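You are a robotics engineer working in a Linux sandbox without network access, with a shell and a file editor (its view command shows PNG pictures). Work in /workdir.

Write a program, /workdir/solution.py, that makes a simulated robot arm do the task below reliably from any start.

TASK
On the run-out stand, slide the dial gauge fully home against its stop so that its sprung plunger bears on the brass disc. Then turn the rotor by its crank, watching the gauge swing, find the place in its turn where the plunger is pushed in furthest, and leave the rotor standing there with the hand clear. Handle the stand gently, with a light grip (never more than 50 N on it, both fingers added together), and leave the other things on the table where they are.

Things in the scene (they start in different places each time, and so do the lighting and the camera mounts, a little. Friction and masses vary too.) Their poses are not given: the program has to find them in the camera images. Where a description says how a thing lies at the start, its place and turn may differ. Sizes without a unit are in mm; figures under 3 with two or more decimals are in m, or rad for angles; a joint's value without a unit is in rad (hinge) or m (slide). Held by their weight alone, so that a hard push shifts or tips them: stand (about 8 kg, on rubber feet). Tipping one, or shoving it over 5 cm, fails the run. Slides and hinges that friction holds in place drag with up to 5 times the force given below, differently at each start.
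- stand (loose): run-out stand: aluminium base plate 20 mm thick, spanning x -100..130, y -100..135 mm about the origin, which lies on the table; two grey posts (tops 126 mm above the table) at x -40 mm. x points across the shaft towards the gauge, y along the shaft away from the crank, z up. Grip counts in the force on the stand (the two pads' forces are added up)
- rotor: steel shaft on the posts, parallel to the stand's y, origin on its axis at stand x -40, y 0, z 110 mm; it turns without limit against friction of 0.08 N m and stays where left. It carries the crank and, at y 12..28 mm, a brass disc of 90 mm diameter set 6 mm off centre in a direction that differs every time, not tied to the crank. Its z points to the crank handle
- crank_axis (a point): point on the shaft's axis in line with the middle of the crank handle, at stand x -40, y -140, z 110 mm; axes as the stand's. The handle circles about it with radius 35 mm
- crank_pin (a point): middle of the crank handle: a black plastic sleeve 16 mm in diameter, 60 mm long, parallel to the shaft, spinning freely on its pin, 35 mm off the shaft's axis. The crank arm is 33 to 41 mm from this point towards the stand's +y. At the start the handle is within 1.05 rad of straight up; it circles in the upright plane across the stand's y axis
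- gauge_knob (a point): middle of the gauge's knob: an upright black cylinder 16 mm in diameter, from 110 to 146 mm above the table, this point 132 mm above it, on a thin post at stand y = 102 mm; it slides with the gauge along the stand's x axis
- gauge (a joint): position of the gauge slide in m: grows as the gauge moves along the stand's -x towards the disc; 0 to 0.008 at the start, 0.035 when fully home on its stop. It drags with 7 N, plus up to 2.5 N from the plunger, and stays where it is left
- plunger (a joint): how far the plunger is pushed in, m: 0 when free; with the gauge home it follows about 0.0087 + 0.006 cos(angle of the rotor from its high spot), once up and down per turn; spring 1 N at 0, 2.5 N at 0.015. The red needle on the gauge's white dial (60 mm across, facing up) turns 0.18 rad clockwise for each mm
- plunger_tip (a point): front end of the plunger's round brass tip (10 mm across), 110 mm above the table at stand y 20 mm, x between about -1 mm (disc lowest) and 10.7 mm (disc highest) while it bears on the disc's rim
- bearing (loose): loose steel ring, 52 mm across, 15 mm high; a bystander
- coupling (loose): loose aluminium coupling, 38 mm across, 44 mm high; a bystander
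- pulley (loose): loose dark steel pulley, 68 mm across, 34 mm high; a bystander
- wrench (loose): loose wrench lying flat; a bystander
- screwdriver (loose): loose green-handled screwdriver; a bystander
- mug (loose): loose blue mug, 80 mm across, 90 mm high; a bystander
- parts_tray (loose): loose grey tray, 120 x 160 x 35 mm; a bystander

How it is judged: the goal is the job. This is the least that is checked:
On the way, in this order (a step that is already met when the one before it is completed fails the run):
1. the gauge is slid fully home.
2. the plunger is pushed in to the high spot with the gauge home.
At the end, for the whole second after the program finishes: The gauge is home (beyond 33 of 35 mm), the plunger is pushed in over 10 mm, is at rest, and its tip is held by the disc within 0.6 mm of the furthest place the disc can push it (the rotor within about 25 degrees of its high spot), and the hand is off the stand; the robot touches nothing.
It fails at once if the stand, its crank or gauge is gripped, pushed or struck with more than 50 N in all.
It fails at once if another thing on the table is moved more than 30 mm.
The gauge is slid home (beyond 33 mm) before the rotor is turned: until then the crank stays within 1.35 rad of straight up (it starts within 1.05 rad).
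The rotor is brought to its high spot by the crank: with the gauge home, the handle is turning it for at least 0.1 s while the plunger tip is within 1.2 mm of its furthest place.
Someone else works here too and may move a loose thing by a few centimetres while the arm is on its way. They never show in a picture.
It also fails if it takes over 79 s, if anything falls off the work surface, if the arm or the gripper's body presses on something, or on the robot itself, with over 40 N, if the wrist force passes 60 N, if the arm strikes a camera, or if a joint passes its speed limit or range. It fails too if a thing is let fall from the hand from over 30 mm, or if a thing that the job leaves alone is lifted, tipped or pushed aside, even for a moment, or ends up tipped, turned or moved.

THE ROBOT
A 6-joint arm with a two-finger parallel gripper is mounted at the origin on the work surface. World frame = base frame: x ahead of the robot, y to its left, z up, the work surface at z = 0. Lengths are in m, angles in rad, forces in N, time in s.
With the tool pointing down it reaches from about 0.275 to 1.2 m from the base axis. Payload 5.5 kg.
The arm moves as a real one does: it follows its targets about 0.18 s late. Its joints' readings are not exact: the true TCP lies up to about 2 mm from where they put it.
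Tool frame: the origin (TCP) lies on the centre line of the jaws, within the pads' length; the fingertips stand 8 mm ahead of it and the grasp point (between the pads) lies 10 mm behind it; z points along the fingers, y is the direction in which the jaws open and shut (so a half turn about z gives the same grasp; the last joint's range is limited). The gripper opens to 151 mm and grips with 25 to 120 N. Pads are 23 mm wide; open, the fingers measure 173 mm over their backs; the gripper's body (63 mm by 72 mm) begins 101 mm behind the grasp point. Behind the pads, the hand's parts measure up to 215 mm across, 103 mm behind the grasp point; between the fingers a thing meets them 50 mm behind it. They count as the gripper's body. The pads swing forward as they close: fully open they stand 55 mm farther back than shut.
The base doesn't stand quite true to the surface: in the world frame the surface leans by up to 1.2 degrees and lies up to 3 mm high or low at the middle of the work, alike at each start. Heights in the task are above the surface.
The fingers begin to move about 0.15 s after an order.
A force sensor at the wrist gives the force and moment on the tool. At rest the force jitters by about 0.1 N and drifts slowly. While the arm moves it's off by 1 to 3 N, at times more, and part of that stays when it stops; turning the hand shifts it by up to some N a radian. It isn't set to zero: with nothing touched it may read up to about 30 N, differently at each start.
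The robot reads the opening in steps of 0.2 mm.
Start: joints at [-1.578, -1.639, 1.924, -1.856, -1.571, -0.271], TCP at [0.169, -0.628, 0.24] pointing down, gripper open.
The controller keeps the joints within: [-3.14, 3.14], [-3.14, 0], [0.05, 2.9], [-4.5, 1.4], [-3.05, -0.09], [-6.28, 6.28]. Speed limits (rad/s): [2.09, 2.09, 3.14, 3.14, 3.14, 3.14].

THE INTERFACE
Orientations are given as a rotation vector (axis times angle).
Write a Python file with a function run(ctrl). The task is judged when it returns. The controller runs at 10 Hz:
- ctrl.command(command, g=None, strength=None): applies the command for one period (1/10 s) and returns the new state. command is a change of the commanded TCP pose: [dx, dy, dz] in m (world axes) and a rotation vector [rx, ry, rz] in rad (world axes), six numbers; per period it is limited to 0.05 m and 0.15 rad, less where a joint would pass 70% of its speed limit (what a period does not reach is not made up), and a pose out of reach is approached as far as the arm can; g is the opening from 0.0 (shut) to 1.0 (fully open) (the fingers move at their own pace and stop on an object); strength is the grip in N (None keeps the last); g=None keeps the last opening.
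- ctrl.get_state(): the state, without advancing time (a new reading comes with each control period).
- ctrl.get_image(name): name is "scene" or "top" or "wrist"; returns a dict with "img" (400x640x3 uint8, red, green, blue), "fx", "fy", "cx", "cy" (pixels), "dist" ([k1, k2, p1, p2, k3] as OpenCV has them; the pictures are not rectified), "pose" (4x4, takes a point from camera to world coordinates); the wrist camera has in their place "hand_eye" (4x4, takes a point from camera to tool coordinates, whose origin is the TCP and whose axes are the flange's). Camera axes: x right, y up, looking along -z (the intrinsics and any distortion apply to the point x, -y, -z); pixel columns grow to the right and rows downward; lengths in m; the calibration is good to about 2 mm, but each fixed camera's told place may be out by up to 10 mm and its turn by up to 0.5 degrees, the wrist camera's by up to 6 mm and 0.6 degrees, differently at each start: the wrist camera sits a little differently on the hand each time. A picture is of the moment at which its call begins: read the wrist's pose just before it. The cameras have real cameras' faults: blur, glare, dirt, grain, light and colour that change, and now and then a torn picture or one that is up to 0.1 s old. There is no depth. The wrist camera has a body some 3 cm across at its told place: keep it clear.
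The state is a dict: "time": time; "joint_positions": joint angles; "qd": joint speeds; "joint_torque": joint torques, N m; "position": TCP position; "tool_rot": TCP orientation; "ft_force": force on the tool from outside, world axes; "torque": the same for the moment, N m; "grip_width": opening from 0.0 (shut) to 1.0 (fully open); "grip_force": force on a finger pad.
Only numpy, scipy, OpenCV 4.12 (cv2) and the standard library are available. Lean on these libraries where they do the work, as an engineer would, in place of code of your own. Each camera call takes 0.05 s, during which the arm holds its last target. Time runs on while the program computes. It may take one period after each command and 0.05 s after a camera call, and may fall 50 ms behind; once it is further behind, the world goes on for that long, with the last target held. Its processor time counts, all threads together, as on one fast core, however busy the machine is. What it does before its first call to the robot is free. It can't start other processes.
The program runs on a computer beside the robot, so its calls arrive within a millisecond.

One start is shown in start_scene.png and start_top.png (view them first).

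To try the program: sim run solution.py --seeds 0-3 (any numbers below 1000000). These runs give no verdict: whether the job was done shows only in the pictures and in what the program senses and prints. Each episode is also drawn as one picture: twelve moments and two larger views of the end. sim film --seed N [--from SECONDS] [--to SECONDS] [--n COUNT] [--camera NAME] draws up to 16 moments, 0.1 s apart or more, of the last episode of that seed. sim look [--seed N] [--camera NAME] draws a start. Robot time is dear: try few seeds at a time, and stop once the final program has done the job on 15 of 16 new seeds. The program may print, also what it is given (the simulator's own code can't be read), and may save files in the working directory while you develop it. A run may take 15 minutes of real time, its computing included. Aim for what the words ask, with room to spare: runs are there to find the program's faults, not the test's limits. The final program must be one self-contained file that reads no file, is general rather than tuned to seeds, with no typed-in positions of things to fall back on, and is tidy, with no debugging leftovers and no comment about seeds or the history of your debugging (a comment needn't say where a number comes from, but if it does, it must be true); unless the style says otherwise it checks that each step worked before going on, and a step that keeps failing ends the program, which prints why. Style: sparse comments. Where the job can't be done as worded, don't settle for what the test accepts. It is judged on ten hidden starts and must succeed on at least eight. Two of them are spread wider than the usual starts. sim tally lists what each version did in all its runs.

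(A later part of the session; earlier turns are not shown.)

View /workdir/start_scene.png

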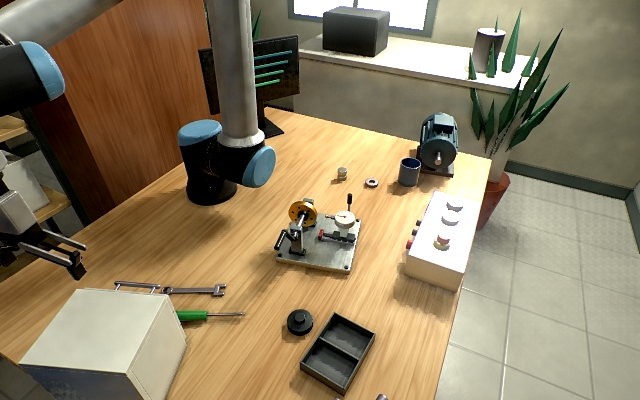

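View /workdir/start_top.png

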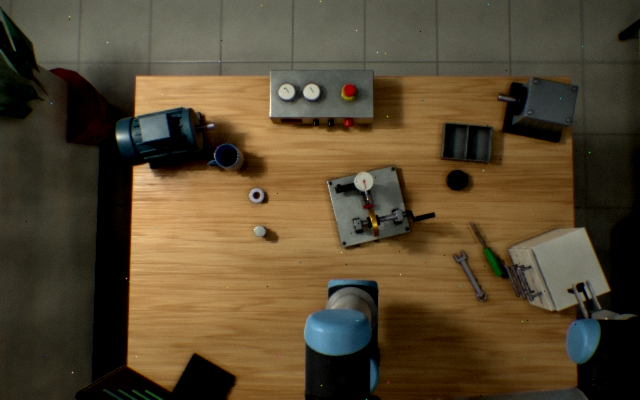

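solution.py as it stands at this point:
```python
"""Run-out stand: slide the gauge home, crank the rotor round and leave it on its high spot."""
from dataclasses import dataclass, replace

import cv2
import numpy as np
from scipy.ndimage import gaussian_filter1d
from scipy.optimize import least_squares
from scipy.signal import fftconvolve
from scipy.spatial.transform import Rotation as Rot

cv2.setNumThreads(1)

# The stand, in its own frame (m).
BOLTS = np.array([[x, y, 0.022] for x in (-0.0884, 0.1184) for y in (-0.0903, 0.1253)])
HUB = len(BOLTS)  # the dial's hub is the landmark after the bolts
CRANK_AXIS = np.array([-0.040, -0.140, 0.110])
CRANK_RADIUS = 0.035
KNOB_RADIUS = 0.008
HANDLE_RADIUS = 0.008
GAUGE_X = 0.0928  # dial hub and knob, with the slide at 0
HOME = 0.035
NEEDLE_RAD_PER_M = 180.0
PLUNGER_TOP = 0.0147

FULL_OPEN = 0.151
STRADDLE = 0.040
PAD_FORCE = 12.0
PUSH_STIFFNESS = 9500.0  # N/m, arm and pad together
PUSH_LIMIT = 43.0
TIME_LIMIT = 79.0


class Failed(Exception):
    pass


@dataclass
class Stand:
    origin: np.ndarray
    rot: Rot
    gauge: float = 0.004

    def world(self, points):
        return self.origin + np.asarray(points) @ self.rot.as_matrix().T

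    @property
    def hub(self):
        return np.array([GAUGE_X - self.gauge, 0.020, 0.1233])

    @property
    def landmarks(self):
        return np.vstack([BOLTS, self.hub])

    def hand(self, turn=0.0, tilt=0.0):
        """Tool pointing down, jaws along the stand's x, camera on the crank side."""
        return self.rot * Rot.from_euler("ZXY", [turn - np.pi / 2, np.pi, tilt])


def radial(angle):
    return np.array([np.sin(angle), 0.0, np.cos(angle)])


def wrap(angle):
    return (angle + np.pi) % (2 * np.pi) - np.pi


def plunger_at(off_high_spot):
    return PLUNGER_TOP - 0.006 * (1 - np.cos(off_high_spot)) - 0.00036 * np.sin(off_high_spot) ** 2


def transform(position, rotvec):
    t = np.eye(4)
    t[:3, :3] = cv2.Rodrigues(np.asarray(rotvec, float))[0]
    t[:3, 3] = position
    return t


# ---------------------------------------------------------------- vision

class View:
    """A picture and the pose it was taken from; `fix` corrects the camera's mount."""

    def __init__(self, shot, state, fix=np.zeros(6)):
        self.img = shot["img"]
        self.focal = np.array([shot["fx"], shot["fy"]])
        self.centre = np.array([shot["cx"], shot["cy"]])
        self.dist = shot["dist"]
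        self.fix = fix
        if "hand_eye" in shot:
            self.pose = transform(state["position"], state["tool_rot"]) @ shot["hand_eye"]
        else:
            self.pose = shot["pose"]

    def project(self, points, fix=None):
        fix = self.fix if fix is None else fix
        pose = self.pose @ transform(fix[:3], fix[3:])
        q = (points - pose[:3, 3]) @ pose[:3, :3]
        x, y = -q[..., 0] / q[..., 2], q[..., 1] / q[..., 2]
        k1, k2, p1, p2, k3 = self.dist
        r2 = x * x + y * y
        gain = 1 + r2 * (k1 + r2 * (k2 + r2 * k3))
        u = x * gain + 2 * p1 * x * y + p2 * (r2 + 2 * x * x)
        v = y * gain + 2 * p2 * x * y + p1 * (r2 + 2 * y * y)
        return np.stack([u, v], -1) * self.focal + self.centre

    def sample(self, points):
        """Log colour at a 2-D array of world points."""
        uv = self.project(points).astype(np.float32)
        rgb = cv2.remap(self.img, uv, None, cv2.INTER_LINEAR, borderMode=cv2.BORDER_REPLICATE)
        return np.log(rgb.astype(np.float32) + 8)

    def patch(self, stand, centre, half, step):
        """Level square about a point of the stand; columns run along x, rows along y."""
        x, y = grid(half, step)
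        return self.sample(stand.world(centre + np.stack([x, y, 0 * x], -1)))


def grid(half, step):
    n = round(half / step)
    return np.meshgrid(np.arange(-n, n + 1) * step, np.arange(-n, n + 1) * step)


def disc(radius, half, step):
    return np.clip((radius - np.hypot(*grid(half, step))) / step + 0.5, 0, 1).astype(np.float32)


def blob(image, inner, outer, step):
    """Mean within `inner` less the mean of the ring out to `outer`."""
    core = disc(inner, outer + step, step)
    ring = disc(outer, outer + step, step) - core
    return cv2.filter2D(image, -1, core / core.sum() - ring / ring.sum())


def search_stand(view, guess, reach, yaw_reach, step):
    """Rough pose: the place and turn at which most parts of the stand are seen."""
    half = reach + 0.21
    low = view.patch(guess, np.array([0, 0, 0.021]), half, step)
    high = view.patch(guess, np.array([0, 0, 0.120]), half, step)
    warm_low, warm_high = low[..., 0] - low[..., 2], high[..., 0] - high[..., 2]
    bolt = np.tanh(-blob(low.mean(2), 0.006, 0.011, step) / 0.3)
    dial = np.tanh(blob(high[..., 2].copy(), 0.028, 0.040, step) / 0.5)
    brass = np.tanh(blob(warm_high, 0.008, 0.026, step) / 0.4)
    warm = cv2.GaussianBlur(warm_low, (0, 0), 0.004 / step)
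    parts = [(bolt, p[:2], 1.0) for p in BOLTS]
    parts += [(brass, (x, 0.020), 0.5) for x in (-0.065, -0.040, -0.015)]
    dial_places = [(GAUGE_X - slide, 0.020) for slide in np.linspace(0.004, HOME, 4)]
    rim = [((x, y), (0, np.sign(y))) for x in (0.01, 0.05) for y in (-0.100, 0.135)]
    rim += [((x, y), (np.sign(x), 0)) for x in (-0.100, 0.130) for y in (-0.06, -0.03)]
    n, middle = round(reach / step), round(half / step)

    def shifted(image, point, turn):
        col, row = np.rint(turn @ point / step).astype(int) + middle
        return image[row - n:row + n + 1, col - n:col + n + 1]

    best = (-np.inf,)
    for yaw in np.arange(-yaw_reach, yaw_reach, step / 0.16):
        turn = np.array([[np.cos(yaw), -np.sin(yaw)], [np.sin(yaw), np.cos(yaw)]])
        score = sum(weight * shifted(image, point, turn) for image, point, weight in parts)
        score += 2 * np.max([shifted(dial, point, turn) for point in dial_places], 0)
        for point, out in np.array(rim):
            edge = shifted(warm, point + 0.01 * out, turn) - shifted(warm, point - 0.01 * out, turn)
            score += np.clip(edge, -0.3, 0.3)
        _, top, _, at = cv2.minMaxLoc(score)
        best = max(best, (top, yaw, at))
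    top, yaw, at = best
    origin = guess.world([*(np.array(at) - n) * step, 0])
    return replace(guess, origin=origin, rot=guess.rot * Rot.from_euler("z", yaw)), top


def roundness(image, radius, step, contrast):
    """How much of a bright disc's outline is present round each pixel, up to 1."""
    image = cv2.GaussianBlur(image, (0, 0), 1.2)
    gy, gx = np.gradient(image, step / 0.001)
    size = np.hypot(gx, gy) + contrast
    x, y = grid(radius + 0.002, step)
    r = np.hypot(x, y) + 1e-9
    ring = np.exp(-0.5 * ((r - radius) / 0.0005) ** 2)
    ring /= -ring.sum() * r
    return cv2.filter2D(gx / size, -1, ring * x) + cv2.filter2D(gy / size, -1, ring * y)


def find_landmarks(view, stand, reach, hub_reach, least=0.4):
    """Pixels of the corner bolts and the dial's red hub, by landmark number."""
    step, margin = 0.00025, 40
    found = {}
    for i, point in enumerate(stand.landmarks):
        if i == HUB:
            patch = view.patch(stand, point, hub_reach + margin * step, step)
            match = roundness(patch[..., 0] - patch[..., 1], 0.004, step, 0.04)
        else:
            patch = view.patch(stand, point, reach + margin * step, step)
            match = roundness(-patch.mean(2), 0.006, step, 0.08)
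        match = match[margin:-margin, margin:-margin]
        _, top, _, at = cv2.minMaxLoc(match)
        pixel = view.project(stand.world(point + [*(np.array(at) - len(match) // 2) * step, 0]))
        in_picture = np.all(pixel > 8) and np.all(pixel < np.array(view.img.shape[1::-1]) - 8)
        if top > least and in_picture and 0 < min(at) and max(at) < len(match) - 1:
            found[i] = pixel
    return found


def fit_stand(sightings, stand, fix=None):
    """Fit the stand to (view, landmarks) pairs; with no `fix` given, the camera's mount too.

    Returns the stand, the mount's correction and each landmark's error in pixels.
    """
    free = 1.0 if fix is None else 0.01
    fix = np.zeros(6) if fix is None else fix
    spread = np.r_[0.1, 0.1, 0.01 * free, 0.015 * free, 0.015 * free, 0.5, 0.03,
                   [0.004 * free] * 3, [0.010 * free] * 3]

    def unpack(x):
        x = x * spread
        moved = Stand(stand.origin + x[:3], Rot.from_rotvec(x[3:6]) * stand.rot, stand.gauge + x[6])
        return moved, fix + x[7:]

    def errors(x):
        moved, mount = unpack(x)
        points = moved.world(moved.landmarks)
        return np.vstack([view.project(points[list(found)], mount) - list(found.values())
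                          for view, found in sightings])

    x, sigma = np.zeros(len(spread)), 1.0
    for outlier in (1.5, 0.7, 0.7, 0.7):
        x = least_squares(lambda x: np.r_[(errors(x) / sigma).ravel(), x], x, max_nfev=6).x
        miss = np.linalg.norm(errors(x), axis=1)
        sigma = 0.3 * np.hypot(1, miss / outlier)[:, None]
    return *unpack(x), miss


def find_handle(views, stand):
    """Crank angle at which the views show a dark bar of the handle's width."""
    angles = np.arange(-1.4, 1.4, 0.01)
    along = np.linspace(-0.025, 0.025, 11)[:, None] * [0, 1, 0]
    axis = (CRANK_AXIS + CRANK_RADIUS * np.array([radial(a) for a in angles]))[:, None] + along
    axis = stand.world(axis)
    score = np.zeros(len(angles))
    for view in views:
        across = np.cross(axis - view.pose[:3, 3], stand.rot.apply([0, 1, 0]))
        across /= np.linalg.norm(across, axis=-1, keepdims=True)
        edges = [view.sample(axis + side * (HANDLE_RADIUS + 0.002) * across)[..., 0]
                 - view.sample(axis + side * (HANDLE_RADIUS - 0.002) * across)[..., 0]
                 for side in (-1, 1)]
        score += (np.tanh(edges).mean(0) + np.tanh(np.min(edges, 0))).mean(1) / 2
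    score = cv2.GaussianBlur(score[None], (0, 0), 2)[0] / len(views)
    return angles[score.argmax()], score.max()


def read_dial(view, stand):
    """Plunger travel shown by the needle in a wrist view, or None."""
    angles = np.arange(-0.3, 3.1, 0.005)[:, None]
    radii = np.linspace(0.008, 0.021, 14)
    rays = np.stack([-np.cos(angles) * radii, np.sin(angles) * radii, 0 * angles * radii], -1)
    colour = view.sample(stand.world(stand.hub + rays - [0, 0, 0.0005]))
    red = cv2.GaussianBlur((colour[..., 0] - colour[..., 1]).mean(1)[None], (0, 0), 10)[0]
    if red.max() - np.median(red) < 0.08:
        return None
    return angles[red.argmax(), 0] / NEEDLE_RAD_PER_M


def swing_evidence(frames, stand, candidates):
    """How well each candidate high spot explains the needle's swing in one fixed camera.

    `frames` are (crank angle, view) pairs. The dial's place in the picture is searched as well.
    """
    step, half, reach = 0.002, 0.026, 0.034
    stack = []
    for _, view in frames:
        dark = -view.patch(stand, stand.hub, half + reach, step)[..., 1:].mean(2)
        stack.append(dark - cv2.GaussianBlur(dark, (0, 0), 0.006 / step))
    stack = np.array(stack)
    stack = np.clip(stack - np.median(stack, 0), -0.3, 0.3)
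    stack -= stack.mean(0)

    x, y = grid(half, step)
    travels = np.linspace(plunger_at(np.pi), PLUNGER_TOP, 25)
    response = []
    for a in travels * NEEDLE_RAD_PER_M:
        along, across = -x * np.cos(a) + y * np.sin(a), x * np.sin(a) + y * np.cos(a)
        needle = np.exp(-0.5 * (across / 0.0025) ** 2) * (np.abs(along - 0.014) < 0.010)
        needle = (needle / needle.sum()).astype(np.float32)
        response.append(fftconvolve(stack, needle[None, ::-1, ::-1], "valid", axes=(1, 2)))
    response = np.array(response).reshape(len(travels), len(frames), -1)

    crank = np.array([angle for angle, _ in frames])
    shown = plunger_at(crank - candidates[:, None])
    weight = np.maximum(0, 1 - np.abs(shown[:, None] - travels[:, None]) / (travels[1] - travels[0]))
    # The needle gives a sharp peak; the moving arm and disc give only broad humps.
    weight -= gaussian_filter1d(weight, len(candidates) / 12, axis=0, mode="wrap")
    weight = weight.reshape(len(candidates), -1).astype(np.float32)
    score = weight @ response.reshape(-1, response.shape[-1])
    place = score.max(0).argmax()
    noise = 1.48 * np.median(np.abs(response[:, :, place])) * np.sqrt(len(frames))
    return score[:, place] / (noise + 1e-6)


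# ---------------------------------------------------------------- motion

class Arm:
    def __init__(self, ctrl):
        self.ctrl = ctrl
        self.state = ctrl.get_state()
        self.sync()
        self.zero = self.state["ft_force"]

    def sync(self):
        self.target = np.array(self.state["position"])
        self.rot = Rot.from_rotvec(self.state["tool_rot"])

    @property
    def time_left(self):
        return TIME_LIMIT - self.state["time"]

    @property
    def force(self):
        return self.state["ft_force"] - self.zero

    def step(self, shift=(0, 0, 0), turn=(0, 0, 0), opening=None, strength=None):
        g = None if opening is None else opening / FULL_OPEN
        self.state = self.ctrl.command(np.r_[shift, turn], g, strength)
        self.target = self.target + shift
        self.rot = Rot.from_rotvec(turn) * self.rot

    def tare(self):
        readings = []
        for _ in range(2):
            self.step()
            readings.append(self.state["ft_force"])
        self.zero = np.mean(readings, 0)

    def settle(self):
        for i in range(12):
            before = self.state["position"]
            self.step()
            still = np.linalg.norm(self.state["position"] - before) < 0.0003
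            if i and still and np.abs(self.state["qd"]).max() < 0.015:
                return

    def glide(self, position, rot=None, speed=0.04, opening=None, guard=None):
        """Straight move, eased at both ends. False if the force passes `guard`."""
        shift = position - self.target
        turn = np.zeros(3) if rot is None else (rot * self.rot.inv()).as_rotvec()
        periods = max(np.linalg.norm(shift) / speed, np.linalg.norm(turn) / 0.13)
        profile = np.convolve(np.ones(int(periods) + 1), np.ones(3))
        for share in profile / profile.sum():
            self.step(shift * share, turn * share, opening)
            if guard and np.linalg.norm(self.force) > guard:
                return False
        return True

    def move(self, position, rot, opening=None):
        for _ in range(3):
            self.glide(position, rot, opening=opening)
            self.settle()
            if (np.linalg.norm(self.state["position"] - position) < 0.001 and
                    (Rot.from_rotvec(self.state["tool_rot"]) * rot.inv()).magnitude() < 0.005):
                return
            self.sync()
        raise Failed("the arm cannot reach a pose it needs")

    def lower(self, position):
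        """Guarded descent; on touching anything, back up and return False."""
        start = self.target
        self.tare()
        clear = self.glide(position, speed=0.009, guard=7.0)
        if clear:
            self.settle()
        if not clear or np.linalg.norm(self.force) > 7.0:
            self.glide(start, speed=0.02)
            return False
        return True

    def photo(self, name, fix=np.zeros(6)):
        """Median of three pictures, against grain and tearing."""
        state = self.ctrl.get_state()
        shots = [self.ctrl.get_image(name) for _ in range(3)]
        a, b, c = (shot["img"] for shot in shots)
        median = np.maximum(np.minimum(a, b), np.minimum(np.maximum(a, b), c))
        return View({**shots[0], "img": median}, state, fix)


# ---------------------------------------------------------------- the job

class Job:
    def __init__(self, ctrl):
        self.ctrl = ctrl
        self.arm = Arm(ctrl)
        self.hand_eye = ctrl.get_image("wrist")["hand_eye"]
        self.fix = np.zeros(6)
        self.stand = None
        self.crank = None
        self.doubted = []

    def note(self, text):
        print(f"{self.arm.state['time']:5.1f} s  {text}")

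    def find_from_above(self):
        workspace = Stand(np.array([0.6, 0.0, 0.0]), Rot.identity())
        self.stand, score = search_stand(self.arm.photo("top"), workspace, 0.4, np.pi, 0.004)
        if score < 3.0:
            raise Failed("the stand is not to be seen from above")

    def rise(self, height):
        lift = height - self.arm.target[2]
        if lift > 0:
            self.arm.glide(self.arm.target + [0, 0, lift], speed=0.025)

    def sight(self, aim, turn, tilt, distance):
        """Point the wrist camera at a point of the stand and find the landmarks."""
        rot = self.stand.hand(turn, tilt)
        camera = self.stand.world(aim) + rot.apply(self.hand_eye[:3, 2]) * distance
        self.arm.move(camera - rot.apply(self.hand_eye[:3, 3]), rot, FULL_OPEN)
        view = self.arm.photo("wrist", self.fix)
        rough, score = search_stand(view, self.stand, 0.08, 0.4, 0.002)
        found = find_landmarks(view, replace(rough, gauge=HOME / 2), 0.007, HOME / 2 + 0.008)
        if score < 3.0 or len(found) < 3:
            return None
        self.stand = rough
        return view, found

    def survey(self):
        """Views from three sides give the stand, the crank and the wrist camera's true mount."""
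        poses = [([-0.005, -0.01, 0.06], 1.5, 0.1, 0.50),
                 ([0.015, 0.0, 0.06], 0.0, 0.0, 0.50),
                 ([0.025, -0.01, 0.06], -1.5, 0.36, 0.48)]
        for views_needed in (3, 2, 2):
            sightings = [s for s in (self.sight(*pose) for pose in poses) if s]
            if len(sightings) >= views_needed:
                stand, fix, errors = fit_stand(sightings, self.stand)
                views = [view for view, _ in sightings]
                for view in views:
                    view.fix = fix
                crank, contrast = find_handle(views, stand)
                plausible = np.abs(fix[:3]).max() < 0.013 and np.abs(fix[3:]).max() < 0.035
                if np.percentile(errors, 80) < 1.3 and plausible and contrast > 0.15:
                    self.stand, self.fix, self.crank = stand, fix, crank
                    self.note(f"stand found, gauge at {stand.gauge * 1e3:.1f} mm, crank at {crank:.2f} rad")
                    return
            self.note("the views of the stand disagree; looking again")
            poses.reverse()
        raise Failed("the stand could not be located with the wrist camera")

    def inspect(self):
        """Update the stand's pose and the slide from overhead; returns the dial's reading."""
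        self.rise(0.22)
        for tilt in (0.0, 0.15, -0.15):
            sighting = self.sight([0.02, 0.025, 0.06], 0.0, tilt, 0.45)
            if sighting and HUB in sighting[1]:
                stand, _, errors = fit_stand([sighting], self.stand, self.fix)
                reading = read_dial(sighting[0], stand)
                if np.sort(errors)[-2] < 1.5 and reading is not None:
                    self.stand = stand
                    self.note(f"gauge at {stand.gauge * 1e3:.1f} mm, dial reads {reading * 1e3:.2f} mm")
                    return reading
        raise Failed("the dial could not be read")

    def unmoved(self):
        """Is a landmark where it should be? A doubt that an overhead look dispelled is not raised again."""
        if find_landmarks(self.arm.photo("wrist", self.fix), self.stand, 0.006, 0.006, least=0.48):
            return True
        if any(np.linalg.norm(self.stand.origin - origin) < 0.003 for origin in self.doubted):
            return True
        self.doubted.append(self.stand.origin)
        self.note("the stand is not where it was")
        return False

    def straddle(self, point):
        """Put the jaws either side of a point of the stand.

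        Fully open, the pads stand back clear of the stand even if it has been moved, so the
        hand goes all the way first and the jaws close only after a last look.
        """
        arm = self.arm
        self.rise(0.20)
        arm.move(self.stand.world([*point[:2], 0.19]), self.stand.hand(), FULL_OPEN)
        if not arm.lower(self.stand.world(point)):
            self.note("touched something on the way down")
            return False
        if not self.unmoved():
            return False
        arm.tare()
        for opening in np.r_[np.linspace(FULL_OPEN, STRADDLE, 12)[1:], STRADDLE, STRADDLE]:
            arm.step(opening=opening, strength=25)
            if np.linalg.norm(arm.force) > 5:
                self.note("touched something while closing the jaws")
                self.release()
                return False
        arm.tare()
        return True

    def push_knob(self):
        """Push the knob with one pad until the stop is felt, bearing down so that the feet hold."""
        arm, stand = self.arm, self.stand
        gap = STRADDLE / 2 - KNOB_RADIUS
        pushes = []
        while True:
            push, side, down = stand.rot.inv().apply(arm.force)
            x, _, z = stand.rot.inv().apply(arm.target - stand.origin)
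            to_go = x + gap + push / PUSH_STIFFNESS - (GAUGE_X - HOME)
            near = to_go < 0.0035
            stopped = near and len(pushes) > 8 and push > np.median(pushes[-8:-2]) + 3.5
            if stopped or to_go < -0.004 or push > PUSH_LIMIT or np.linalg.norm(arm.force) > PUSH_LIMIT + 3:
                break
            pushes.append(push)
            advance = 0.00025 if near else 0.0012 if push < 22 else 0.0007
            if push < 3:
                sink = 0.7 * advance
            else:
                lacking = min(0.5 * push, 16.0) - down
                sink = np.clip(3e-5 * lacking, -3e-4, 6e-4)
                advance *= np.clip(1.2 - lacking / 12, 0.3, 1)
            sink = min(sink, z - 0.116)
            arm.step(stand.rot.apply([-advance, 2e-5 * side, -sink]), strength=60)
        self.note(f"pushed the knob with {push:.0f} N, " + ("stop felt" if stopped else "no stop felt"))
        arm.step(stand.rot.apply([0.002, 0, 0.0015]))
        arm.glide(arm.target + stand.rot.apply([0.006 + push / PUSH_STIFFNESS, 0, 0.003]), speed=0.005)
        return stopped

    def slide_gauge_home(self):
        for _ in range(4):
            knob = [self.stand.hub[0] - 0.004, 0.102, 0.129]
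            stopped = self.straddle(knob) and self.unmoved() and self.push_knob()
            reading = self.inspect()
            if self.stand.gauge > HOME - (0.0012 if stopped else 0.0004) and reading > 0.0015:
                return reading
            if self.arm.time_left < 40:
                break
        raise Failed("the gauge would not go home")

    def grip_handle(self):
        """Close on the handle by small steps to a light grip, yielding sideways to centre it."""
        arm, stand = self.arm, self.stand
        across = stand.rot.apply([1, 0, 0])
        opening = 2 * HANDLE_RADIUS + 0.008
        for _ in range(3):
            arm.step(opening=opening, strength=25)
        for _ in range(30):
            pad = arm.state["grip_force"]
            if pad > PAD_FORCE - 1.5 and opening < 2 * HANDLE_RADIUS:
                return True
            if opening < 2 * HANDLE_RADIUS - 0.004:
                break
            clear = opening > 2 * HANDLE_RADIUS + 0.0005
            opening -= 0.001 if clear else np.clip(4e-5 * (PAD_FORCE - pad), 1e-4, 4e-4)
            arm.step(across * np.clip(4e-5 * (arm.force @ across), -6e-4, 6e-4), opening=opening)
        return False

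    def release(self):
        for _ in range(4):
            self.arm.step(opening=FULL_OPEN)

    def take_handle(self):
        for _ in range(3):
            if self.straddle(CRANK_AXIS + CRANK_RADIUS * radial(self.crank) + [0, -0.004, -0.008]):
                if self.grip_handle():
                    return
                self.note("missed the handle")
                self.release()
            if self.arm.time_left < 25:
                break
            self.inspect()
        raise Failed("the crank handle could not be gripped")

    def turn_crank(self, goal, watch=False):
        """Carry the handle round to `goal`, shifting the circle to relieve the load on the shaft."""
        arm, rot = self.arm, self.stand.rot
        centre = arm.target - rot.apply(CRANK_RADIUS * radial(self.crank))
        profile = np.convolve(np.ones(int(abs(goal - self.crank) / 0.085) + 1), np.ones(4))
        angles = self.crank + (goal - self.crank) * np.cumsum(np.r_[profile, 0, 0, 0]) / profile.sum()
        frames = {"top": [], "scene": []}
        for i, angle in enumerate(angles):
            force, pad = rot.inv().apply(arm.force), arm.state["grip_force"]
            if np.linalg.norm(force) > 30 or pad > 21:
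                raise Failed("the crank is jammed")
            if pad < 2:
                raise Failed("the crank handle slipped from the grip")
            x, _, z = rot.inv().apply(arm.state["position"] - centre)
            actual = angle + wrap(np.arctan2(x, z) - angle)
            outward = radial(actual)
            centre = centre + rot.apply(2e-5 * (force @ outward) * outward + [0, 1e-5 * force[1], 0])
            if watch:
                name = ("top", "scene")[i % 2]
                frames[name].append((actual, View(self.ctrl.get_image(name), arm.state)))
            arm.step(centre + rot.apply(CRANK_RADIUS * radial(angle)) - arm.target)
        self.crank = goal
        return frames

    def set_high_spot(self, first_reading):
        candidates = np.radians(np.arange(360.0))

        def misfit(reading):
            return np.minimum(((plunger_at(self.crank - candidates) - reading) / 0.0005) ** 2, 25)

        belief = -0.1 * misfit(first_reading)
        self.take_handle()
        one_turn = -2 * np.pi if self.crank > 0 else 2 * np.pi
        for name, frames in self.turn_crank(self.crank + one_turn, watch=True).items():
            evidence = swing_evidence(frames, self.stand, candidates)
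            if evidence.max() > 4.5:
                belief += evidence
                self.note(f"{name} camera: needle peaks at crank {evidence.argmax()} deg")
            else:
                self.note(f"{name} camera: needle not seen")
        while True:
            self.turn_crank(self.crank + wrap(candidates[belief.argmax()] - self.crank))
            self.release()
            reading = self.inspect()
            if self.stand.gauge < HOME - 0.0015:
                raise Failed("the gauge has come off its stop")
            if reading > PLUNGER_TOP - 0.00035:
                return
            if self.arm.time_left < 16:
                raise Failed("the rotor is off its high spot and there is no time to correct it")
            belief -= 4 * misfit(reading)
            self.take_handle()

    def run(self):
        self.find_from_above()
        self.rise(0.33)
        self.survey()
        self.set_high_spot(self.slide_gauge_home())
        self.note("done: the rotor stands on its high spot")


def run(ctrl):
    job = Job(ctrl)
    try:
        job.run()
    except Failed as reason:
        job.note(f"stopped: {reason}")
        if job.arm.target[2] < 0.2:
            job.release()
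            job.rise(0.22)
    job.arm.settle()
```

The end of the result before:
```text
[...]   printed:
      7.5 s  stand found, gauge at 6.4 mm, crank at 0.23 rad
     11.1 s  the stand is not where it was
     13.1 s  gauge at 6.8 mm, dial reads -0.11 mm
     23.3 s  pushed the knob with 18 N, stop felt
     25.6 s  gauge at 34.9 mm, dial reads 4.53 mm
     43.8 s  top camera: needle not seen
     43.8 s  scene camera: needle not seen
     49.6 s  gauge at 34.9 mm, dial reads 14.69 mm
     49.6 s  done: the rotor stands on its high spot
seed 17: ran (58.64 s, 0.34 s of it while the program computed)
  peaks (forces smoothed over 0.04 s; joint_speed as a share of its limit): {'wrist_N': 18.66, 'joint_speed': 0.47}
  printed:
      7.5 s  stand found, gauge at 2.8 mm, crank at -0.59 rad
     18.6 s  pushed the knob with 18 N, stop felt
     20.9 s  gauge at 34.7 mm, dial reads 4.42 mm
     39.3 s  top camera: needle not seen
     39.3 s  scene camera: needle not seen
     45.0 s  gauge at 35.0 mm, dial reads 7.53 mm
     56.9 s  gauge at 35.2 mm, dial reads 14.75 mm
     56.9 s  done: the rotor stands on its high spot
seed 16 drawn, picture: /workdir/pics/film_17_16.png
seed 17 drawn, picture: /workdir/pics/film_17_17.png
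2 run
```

```bash
cd /workdir; sed -i 's/evidence.max() > 4.5/evidence.max() > 5.0/' solution.py; python3 -c "
from dev.lib import *
import copy
for n in (1,475):
  a=[a for nm,a,r in load(n)[1] if nm=='fit_stand'][0]; out=[]
  for k in (1,2):
    for an in np.arange(0,6.28,.785):
      S=copy.deepcopy(a[0])
      for v,_ in S[:k]: v.pose[:3,3]+=.014*np.array([np.cos(an),np.sin(an),0])
      st,fix,e=fit_stand(S,a[1]); out.append((round(float(np.percentile(e,80)),1),round(float(abs(fix[:3]).max()*1e3))))
  print(out)
"; sed -n '/^class Job/,$p' solution.py; python3 -m pyflakes solution.py; awk 'length>110' solution.py
```

```text
[(7.5, 6), (7.6, 7), (3.8, 21), (2.8, 23), (7.7, 8), (8.3, 6), (4.8, 18), (2.4, 26), (4.9, 16), (1.7, 29), (7.3, 10), (8.0, 9), (4.5, 18), (2.3, 27), (7.6, 4), (8.2, 3)]
[(8.3, 3), (6.7, 7), (0.9, 27), (4.2, 11), (6.1, 10), (6.0, 15), (0.7, 36), (6.7, 9), (1.0, 35), (6.4, 11), (8.3, 7), (7.0, 10), (1.0, 26), (3.9, 9), (5.8, 10), (6.1, 14)]
class Job:
    def __init__(self, ctrl):
        self.ctrl = ctrl
        self.arm = Arm(ctrl)
        self.hand_eye = ctrl.get_image("wrist")["hand_eye"]
        self.fix = np.zeros(6)
        self.stand = None
        self.crank = None
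        self.doubted = []

    def note(self, text):
        print(f"{self.arm.state['time']:5.1f} s  {text}")

    def find_from_above(self):
        workspace = Stand(np.array([0.6, 0.0, 0.0]), Rot.identity())
        self.stand, score = search_stand(self.arm.photo("top"), workspace, 0.4, np.pi, 0.004)
        if score < 3.0:
            raise Failed("the stand is not to be seen from above")

    def rise(self, height):
        lift = height - self.arm.target[2]
        if lift > 0:
            self.arm.glide(self.arm.target + [0, 0, lift], speed=0.025)

    def sight(self, aim, turn, tilt, distance):
        """Point the wrist camera at a point of the stand and find the landmarks."""
        rot = self.stand.hand(turn, tilt)
        camera = self.stand.world(aim) + rot.apply(self.hand_eye[:3, 2]) * distance
        self.arm.move(camera - rot.apply(self.hand_eye[:3, 3]), rot, FULL_OPEN)
        view = self.arm.photo("wrist", self.fix)
        rough, score = search_stand(view, self.stand, 0.08, 0.4, 0.002)
        found = find_landmarks(view, replace(rough, gauge=HOME / 2), 0.007, HOME / 2 + 0.008)
        if score < 3.0 or len(found) < 3:
            return None
        self.stand = rough
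        return view, found

    def survey(self):
        """Views from three sides give the stand, the crank and the wrist camera's true mount."""
        poses = [([-0.005, -0.01, 0.06], 1.5, 0.1, 0.50),
                 ([0.015, 0.0, 0.06], 0.0, 0.0, 0.50),
                 ([0.025, -0.01, 0.06], -1.5, 0.36, 0.48)]
        for views_needed in (3, 2, 2):
            sightings = [s for s in (self.sight(*pose) for pose in poses) if s]
            if len(sightings) >= views_needed:
                stand, fix, errors = fit_stand(sightings, self.stand)
                views = [view for view, _ in sightings]
                for view in views:
                    view.fix = fix
                crank, contrast = find_handle(views, stand)
                plausible = np.abs(fix[:3]).max() < 0.013 and np.abs(fix[3:]).max() < 0.035
                if np.percentile(errors, 80) < 1.3 and plausible and contrast > 0.15:
                    self.stand, self.fix, self.crank = stand, fix, crank
                    self.note(f"stand found, gauge at {stand.gauge * 1e3:.1f} mm, crank at {crank:.2f} rad")
                    return
            self.note("the views of the stand disagree; looking again")
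            poses.reverse()
        raise Failed("the stand could not be located with the wrist camera")

    def inspect(self):
        """Update the stand's pose and the slide from overhead; returns the dial's reading."""
        self.rise(0.22)
        for tilt in (0.0, 0.15, -0.15):
            sighting = self.sight([0.02, 0.025, 0.06], 0.0, tilt, 0.45)
            if sighting and HUB in sighting[1]:
                stand, _, errors = fit_stand([sighting], self.stand, self.fix)
                reading = read_dial(sighting[0], stand)
                if np.sort(errors)[-2] < 1.5 and reading is not None:
                    self.stand = stand
                    self.note(f"gauge at {stand.gauge * 1e3:.1f} mm, dial reads {reading * 1e3:.2f} mm")
                    return reading
        raise Failed("the dial could not be read")

    def unmoved(self):
        """Is a landmark where it should be? A doubt that an overhead look dispelled is not raised again."""
        if find_landmarks(self.arm.photo("wrist", self.fix), self.stand, 0.006, 0.006, least=0.48):
            return True
        if any(np.linalg.norm(self.stand.origin - origin) < 0.003 for origin in self.doubted):
            return True
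        self.doubted.append(self.stand.origin)
        self.note("the stand is not where it was")
        return False

    def straddle(self, point):
        """Put the jaws either side of a point of the stand.

        Fully open, the pads stand back clear of the stand even if it has been moved, so the
        hand goes all the way first and the jaws close only after a last look.
        """
        arm = self.arm
        self.rise(0.20)
        arm.move(self.stand.world([*point[:2], 0.19]), self.stand.hand(), FULL_OPEN)
        if not arm.lower(self.stand.world(point)):
            self.note("touched something on the way down")
            return False
        if not self.unmoved():
            return False
        arm.tare()
        for opening in np.r_[np.linspace(FULL_OPEN, STRADDLE, 12)[1:], STRADDLE, STRADDLE]:
            arm.step(opening=opening, strength=25)
            if np.linalg.norm(arm.force) > 5:
                self.note("touched something while closing the jaws")
                self.release()
                return False
        arm.tare()
        return True

    def push_knob(self):
        """Push the knob with one pad until the stop is felt, bearing down so that the feet hold."""
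        arm, stand = self.arm, self.stand
        gap = STRADDLE / 2 - KNOB_RADIUS
        pushes = []
        while True:
            push, side, down = stand.rot.inv().apply(arm.force)
            x, _, z = stand.rot.inv().apply(arm.target - stand.origin)
            to_go = x + gap + push / PUSH_STIFFNESS - (GAUGE_X - HOME)
            near = to_go < 0.0035
            stopped = near and len(pushes) > 8 and push > np.median(pushes[-8:-2]) + 3.5
            if stopped or to_go < -0.004 or push > PUSH_LIMIT or np.linalg.norm(arm.force) > PUSH_LIMIT + 3:
                break
            pushes.append(push)
            advance = 0.00025 if near else 0.0012 if push < 22 else 0.0007
            if push < 3:
                sink = 0.7 * advance
            else:
                lacking = min(0.5 * push, 16.0) - down
                sink = np.clip(3e-5 * lacking, -3e-4, 6e-4)
                advance *= np.clip(1.2 - lacking / 12, 0.3, 1)
            sink = min(sink, z - 0.116)
            arm.step(stand.rot.apply([-advance, 2e-5 * side, -sink]), strength=60)
        self.note(f"pushed the knob with {push:.0f} N, " + ("stop felt" if stopped else "no stop felt"))
        arm.step(stand.rot.apply([0.002, 0, 0.0015]))
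        arm.glide(arm.target + stand.rot.apply([0.006 + push / PUSH_STIFFNESS, 0, 0.003]), speed=0.005)
        return stopped

    def slide_gauge_home(self):
        for _ in range(4):
            knob = [self.stand.hub[0] - 0.004, 0.102, 0.129]
            stopped = self.straddle(knob) and self.unmoved() and self.push_knob()
            reading = self.inspect()
            if self.stand.gauge > HOME - (0.0012 if stopped else 0.0004) and reading > 0.0015:
                return reading
            if self.arm.time_left < 40:
                break
        raise Failed("the gauge would not go home")

    def grip_handle(self):
        """Close on the handle by small steps to a light grip, yielding sideways to centre it."""
        arm, stand = self.arm, self.stand
        across = stand.rot.apply([1, 0, 0])
        opening = 2 * HANDLE_RADIUS + 0.008
        for _ in range(3):
            arm.step(opening=opening, strength=25)
        for _ in range(30):
            pad = arm.state["grip_force"]
            if pad > PAD_FORCE - 1.5 and opening < 2 * HANDLE_RADIUS:
                return True
            if opening < 2 * HANDLE_RADIUS - 0.004:
                break
            clear = opening > 2 * HANDLE_RADIUS + 0.0005
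            opening -= 0.001 if clear else np.clip(4e-5 * (PAD_FORCE - pad), 1e-4, 4e-4)
            arm.step(across * np.clip(4e-5 * (arm.force @ across), -6e-4, 6e-4), opening=opening)
        return False

    def release(self):
        for _ in range(4):
            self.arm.step(opening=FULL_OPEN)

    def take_handle(self):
        for _ in range(3):
            if self.straddle(CRANK_AXIS + CRANK_RADIUS * radial(self.crank) + [0, -0.004, -0.008]):
                if self.grip_handle():
                    return
                self.note("missed the handle")
                self.release()
            if self.arm.time_left < 25:
                break
            self.inspect()
        raise Failed("the crank handle could not be gripped")

    def turn_crank(self, goal, watch=False):
        """Carry the handle round to `goal`, shifting the circle to relieve the load on the shaft."""
        arm, rot = self.arm, self.stand.rot
        centre = arm.target - rot.apply(CRANK_RADIUS * radial(self.crank))
        profile = np.convolve(np.ones(int(abs(goal - self.crank) / 0.085) + 1), np.ones(4))
        angles = self.crank + (goal - self.crank) * np.cumsum(np.r_[profile, 0, 0, 0]) / profile.sum()
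        frames = {"top": [], "scene": []}
        for i, angle in enumerate(angles):
            force, pad = rot.inv().apply(arm.force), arm.state["grip_force"]
            if np.linalg.norm(force) > 30 or pad > 21:
                raise Failed("the crank is jammed")
            if pad < 2:
                raise Failed("the crank handle slipped from the grip")
            x, _, z = rot.inv().apply(arm.state["position"] - centre)
            actual = angle + wrap(np.arctan2(x, z) - angle)
            outward = radial(actual)
            centre = centre + rot.apply(2e-5 * (force @ outward) * outward + [0, 1e-5 * force[1], 0])
            if watch:
                name = ("top", "scene")[i % 2]
                frames[name].append((actual, View(self.ctrl.get_image(name), arm.state)))
            arm.step(centre + rot.apply(CRANK_RADIUS * radial(angle)) - arm.target)
        self.crank = goal
        return frames

    def set_high_spot(self, first_reading):
        candidates = np.radians(np.arange(360.0))

        def misfit(reading):
            return np.minimum(((plunger_at(self.crank - candidates) - reading) / 0.0005) ** 2, 25)

        belief = -0.1 * misfit(first_reading)
        self.take_handle()
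        one_turn = -2 * np.pi if self.crank > 0 else 2 * np.pi
        for name, frames in self.turn_crank(self.crank + one_turn, watch=True).items():
            evidence = swing_evidence(frames, self.stand, candidates)
            if evidence.max() > 5.0:
                belief += evidence
                self.note(f"{name} camera: needle peaks at crank {evidence.argmax()} deg")
            else:
                self.note(f"{name} camera: needle not seen")
        while True:
            self.turn_crank(self.crank + wrap(candidates[belief.argmax()] - self.crank))
            self.release()
            reading = self.inspect()
            if self.stand.gauge < HOME - 0.0015:
                raise Failed("the gauge has come off its stop")
            if reading > PLUNGER_TOP - 0.00035:
                return
            if self.arm.time_left < 16:
                raise Failed("the rotor is off its high spot and there is no time to correct it")
            belief -= 4 * misfit(reading)
            self.take_handle()

    def run(self):
        self.find_from_above()
        self.rise(0.33)
        self.survey()
        self.set_high_spot(self.slide_gauge_home())
        self.note("done: the rotor stands on its high spot")


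def run(ctrl):
    job = Job(ctrl)
    try:
        job.run()
    except Failed as reason:
        job.note(f"stopped: {reason}")
        if job.arm.target[2] < 0.2:
            job.release()
            job.rise(0.22)
    job.arm.settle()
```

```bash
cd /workdir; sim run solution.py --seeds 100-103 | grep -v drawn; sim run solution.py --seeds 104-107
```

```text
seed 100: ran (46.56 s, 0.46 s of it while the program computed)
  peaks (forces smoothed over 0.04 s; joint_speed as a share of its limit): {'wrist_N': 19.2, 'joint_speed': 0.45}
  printed:
      7.7 s  stand found, gauge at 5.5 mm, crank at 0.94 rad
     18.6 s  pushed the knob with 19 N, stop felt
     20.9 s  gauge at 34.5 mm, dial reads 5.94 mm
     39.2 s  top camera: needle peaks at crank 166 deg
     39.2 s  scene camera: needle peaks at crank 166 deg
     44.9 s  gauge at 35.2 mm, dial reads 14.75 mm
     44.9 s  done: the rotor stands on its high spot
seed 101: ran (47.12 s, 0.42 s of it while the program computed)
  peaks (forces smoothed over 0.04 s; joint_speed as a share of its limit): {'wrist_N': 18.68, 'joint_speed': 0.45}
  printed:
      8.0 s  stand found, gauge at 6.1 mm, crank at -0.42 rad
     18.5 s  pushed the knob with 18 N, stop felt
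     20.8 s  gauge at 34.6 mm, dial reads 3.58 mm
     39.2 s  top camera: needle peaks at crank 124 deg
     39.2 s  scene camera: needle peaks at crank 123 deg
     45.4 s  gauge at 34.9 mm, dial reads 14.72 mm
     45.4 s  done: the rotor stands on its high spot
seed 102: ran (52.28 s, 0.48 s of it while the program computed)
  peaks (forces smoothed over 0.04 s; joint_speed as a share of its limit): {'wrist_N': 18.69, 'joint_speed': 0.44}; upsets: ['stand was moved 26 mm at 9.3 s']
  printed:
      8.0 s  stand found, gauge at 6.7 mm, crank at 0.36 rad
     11.6 s  the stand is not where it was
     13.6 s  gauge at 6.8 mm, dial reads -0.06 mm
     23.4 s  pushed the knob with 18 N, stop felt
     25.7 s  gauge at 34.9 mm, dial reads 2.94 mm
     44.0 s  top camera: needle peaks at crank 184 deg
     44.0 s  scene camera: needle peaks at crank 183 deg
     50.6 s  gauge at 35.5 mm, dial reads 14.72 mm
     50.6 s  done: the rotor stands on its high spot
seed 103: ran (52.1 s, 0.5 s of it while the program computed)
  peaks (forces smoothed over 0.04 s; joint_speed as a share of its limit): {'wrist_N': 18.33, 'joint_speed': 0.49}; upsets: ['stand was moved 18 mm at 8.5 s']
  printed:
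      7.4 s  stand found, gauge at 1.6 mm, crank at 0.71 rad
     11.0 s  the stand is not where it was
     13.0 s  gauge at 1.5 mm, dial reads -0.11 mm
     23.1 s  pushed the knob with 17 N, stop felt
     25.4 s  gauge at 34.6 mm, dial reads 2.83 mm
     43.6 s  top camera: needle peaks at crank 230 deg
     43.6 s  scene camera: needle peaks at crank 231 deg
     50.4 s  gauge at 34.6 mm, dial reads 14.67 mm
     50.4 s  done: the rotor stands on its high spot
4 run
seed 104: ran (47.56 s, 0.36 s of it while the program computed)
  peaks (forces smoothed over 0.04 s; joint_speed as a share of its limit): {'wrist_N': 18.21, 'joint_speed': 0.44}
  printed:
      7.9 s  stand found, gauge at 4.9 mm, crank at -0.26 rad
     18.7 s  pushed the knob with 17 N, stop felt
     21.0 s  gauge at 34.2 mm, dial reads 3.00 mm
     39.3 s  top camera: needle peaks at crank 147 deg
     39.3 s  scene camera: needle peaks at crank 148 deg
     45.9 s  gauge at 34.9 mm, dial reads 14.69 mm
     45.9 s  done: the rotor stands on its high spot
seed 105: ran (51.25 s, 0.45 s of it while the program computed)
  peaks (forces smoothed over 0.04 s; joint_speed as a share of its limit): {'wrist_N': 18.6, 'joint_speed': 0.45}; upsets: ['stand was moved 29 mm at 10.9 s']
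  printed:
      8.0 s  stand found, gauge at 6.6 mm, crank at -0.23 rad
     11.6 s  the stand is not where it was
     13.6 s  gauge at 6.7 mm, dial reads -0.03 mm
     23.2 s  pushed the knob with 18 N, stop felt
     25.5 s  gauge at 34.7 mm, dial reads 4.69 mm
     43.7 s  top camera: needle peaks at crank 219 deg
     43.7 s  scene camera: needle peaks at crank 219 deg
     49.5 s  gauge at 35.0 mm, dial reads 14.64 mm
     49.5 s  done: the rotor stands on its high spot
seed 106: ran (47.62 s, 0.42 s of it while the program computed)
  peaks (forces smoothed over 0.04 s; joint_speed as a share of its limit): {'wrist_N': 19.31, 'joint_speed': 0.47}
  printed:
      7.5 s  stand found, gauge at 2.3 mm, crank at 0.91 rad
     18.5 s  pushed the knob with 19 N, stop felt
     20.8 s  gauge at 34.9 mm, dial reads 2.69 mm
     39.2 s  top camera: needle peaks at crank 226 deg
     39.2 s  scene camera: needle peaks at crank 226 deg
     45.9 s  gauge at 35.4 mm, dial reads 14.72 mm
     45.9 s  done: the rotor stands on its high spot
seed 107: ran (46.14 s, 0.34 s of it while the program computed)
  peaks (forces smoothed over 0.04 s; joint_speed as a share of its limit): {'wrist_N': 19.55, 'joint_speed': 0.48}
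  printed:
      7.5 s  stand found, gauge at 3.0 mm, crank at -0.03 rad
     18.2 s  pushed the knob with 19 N, stop felt
     20.5 s  gauge at 34.8 mm, dial reads 5.14 mm
     38.6 s  top camera: needle peaks at crank 236 deg
     38.6 s  scene camera: needle peaks at crank 236 deg
     44.4 s  gauge at 35.4 mm, dial reads 14.75 mm
     44.4 s  done: the rotor stands on its high spot
seed 104 drawn, picture: /workdir/pics/film_25_104.png
seed 105 drawn, picture: /workdir/pics/film_25_105.png
seed 106 drawn, picture: /workdir/pics/film_25_106.png
seed 107 drawn, picture: /workdir/pics/film_25_107.png
4 run
```

```bash
cd /workdir; sim run solution.py --seeds 108-111 | grep -v drawn; sim run solution.py --seeds 112-115; sim tally solution.py
```

View /workdir/pics/film_25_105.png

```text
seed 108: ran (51.44 s, 0.44 s of it while the program computed)
  peaks (forces smoothed over 0.04 s; joint_speed as a share of its limit): {'wrist_N': 18.88, 'joint_speed': 0.45}; upsets: ['stand was moved 27 mm at 9.0 s']
  printed:
      7.9 s  stand found, gauge at 3.0 mm, crank at -0.54 rad
     11.5 s  the stand is not where it was
     13.5 s  gauge at 3.1 mm, dial reads -0.08 mm
     23.9 s  pushed the knob with 18 N, stop felt
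     26.2 s  gauge at 34.8 mm, dial reads 7.92 mm
     44.5 s  top camera: needle peaks at crank 236 deg
     44.5 s  scene camera: needle peaks at crank 235 deg
     49.7 s  gauge at 34.7 mm, dial reads 14.67 mm
     49.7 s  done: the rotor stands on its high spot
seed 109: ran (47.67 s, 0.37 s of it while the program computed)
  peaks (forces smoothed over 0.04 s; joint_speed as a share of its limit): {'wrist_N': 17.7, 'joint_speed': 0.45}
  printed:
      8.0 s  stand found, gauge at 0.8 mm, crank at 0.18 rad
     19.2 s  pushed the knob with 17 N, stop felt
     21.5 s  gauge at 34.9 mm, dial reads 3.36 mm
     39.7 s  top camera: needle peaks at crank 219 deg
     39.7 s  scene camera: needle peaks at crank 219 deg
     46.0 s  gauge at 35.2 mm, dial reads 14.75 mm
     46.0 s  done: the rotor stands on its high spot
seed 110: ran (47.43 s, 0.33 s of it while the program computed)
  peaks (forces smoothed over 0.04 s; joint_speed as a share of its limit): {'wrist_N': 18.38, 'joint_speed': 0.47}
  printed:
      7.6 s  stand found, gauge at -0.2 mm, crank at -0.54 rad
     18.6 s  pushed the knob with 18 N, stop felt
     20.9 s  gauge at 34.4 mm, dial reads 3.03 mm
     39.3 s  top camera: needle peaks at crank 131 deg
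     39.3 s  scene camera: needle not seen
     45.8 s  gauge at 34.7 mm, dial reads 14.67 mm
     45.8 s  done: the rotor stands on its high spot
seed 111: ran (46.53 s, 0.33 s of it while the program computed)
  peaks (forces smoothed over 0.04 s; joint_speed as a share of its limit): {'wrist_N': 19.21, 'joint_speed': 0.48}
  printed:
      7.3 s  stand found, gauge at 6.1 mm, crank at 0.51 rad
     17.9 s  pushed the knob with 18 N, stop felt
     20.2 s  gauge at 34.9 mm, dial reads 3.06 mm
     38.5 s  top camera: needle peaks at crank 229 deg
     38.5 s  scene camera: needle peaks at crank 229 deg
     44.9 s  gauge at 35.2 mm, dial reads 14.67 mm
     44.9 s  done: the rotor stands on its high spot
4 run
seed 112: ran (46.48 s, 0.38 s of it while the program computed)
  peaks (forces smoothed over 0.04 s; joint_speed as a share of its limit): {'wrist_N': 14.93, 'joint_speed': 0.44}
  printed:
      7.8 s  stand found, gauge at 5.8 mm, crank at -0.88 rad
     18.1 s  pushed the knob with 15 N, stop felt
     20.4 s  gauge at 34.6 mm, dial reads 4.53 mm
     38.9 s  top camera: needle peaks at crank 180 deg
     38.9 s  scene camera: needle peaks at crank 180 deg
     44.8 s  gauge at 35.0 mm, dial reads 14.72 mm
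     44.8 s  done: the rotor stands on its high spot
seed 113: ran (53.23 s, 0.48 s of it while the program computed)
  peaks (forces smoothed over 0.04 s; joint_speed as a share of its limit): {'wrist_N': 13.65, 'joint_speed': 0.45}
  printed:
      7.8 s  stand found, gauge at 3.2 mm, crank at -0.09 rad
     13.3 s  the stand is not where it was
     15.2 s  gauge at 3.3 mm, dial reads 0.00 mm
     25.4 s  pushed the knob with 13 N, stop felt
     27.7 s  gauge at 34.6 mm, dial reads 5.50 mm
     45.9 s  top camera: needle peaks at crank 116 deg
     45.9 s  scene camera: needle peaks at crank 115 deg
     51.5 s  gauge at 35.1 mm, dial reads 14.67 mm
     51.5 s  done: the rotor stands on its high spot
seed 114: ran (46.15 s, 0.35 s of it while the program computed)
  peaks (forces smoothed over 0.04 s; joint_speed as a share of its limit): {'wrist_N': 15.0, 'joint_speed': 0.47}
  printed:
      7.4 s  stand found, gauge at 3.0 mm, crank at 0.19 rad
     17.7 s  pushed the knob with 14 N, stop felt
     20.0 s  gauge at 34.9 mm, dial reads 3.42 mm
     38.2 s  top camera: needle peaks at crank 160 deg
     38.2 s  scene camera: needle peaks at crank 159 deg
     44.5 s  gauge at 35.5 mm, dial reads 14.72 mm
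     44.5 s  done: the rotor stands on its high spot
seed 115: ran (45.47 s, 0.37 s of it while the program computed)
  peaks (forces smoothed over 0.04 s; joint_speed as a share of its limit): {'wrist_N': 20.06, 'joint_speed': 0.46}
  printed:
      7.8 s  stand found, gauge at 4.2 mm, crank at -1.03 rad
     18.4 s  pushed the knob with 19 N, stop felt
     20.7 s  gauge at 34.7 mm, dial reads 10.14 mm
     39.2 s  top camera: needle peaks at crank 230 deg
     39.2 s  scene camera: needle peaks at crank 230 deg
     43.8 s  gauge at 34.9 mm, dial reads 14.72 mm
     43.8 s  done: the rotor stands on its high spot
seed 112 drawn, picture: /workdir/pics/film_33_112.png
seed 113 drawn, picture: /workdir/pics/film_33_113.png
seed 114 drawn, picture: /workdir/pics/film_33_114.png
seed 115 drawn, picture: /workdir/pics/film_33_115.png
4 run
version 1, dev/p0.py: 1 runs, on seeds 1; peak wrist force 0 N, highest fall 0 mm, largest shift of a thing to be left alone 0 mm
version 2, dev/p1.py: 1 runs, on seeds 1; peak wrist force 3 N, highest fall 0 mm, largest shift of a thing to be left alone 0 mm
version 3, dev/p2.py: 1 runs, on seeds 1; peak wrist force 28 N, highest fall 0 mm, largest shift of a thing to be left alone 0 mm
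version 4, dev/rec.py: 2 runs, on seeds 1-2; peak wrist force 61 N, highest fall 0 mm, largest shift of a thing to be left alone 0 mm
version 5, dev/rec.py: 2 runs, on seeds 1-2; peak wrist force 18 N, highest fall 0 mm, largest shift of a thing to be left alone 0 mm
version 6, dev/rec.py: 4 runs, on seeds 9-12; peak wrist force 20 N, highest fall 0 mm, largest shift of a thing to be left alone 0 mm
version 7, dev/rec.py: 4 runs, on seeds 8-11; peak wrist force 20 N, highest fall 0 mm, largest shift of a thing to be left alone 0 mm
version 8, dev/blind.py: 2 runs, on seeds 16-17; peak wrist force 19 N, highest fall 0 mm, largest shift of a thing to be left alone 0 mm
version 9, solution.py as it stands: 16 runs, on seeds 100-115; peak wrist force 20 N, highest fall 0 mm, largest shift of a thing to be left alone 0 mm
```

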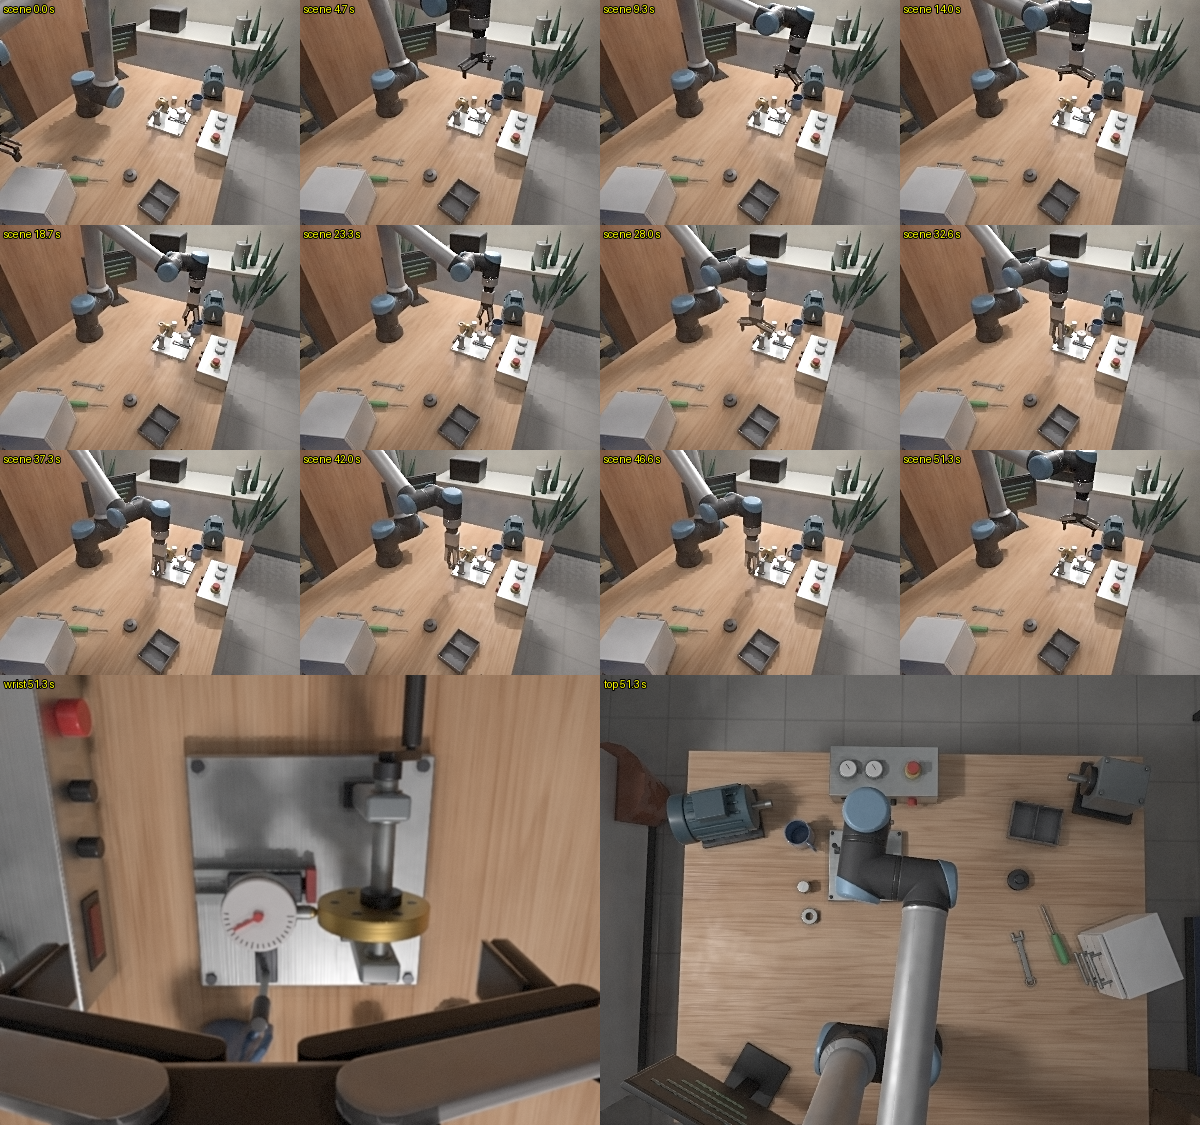

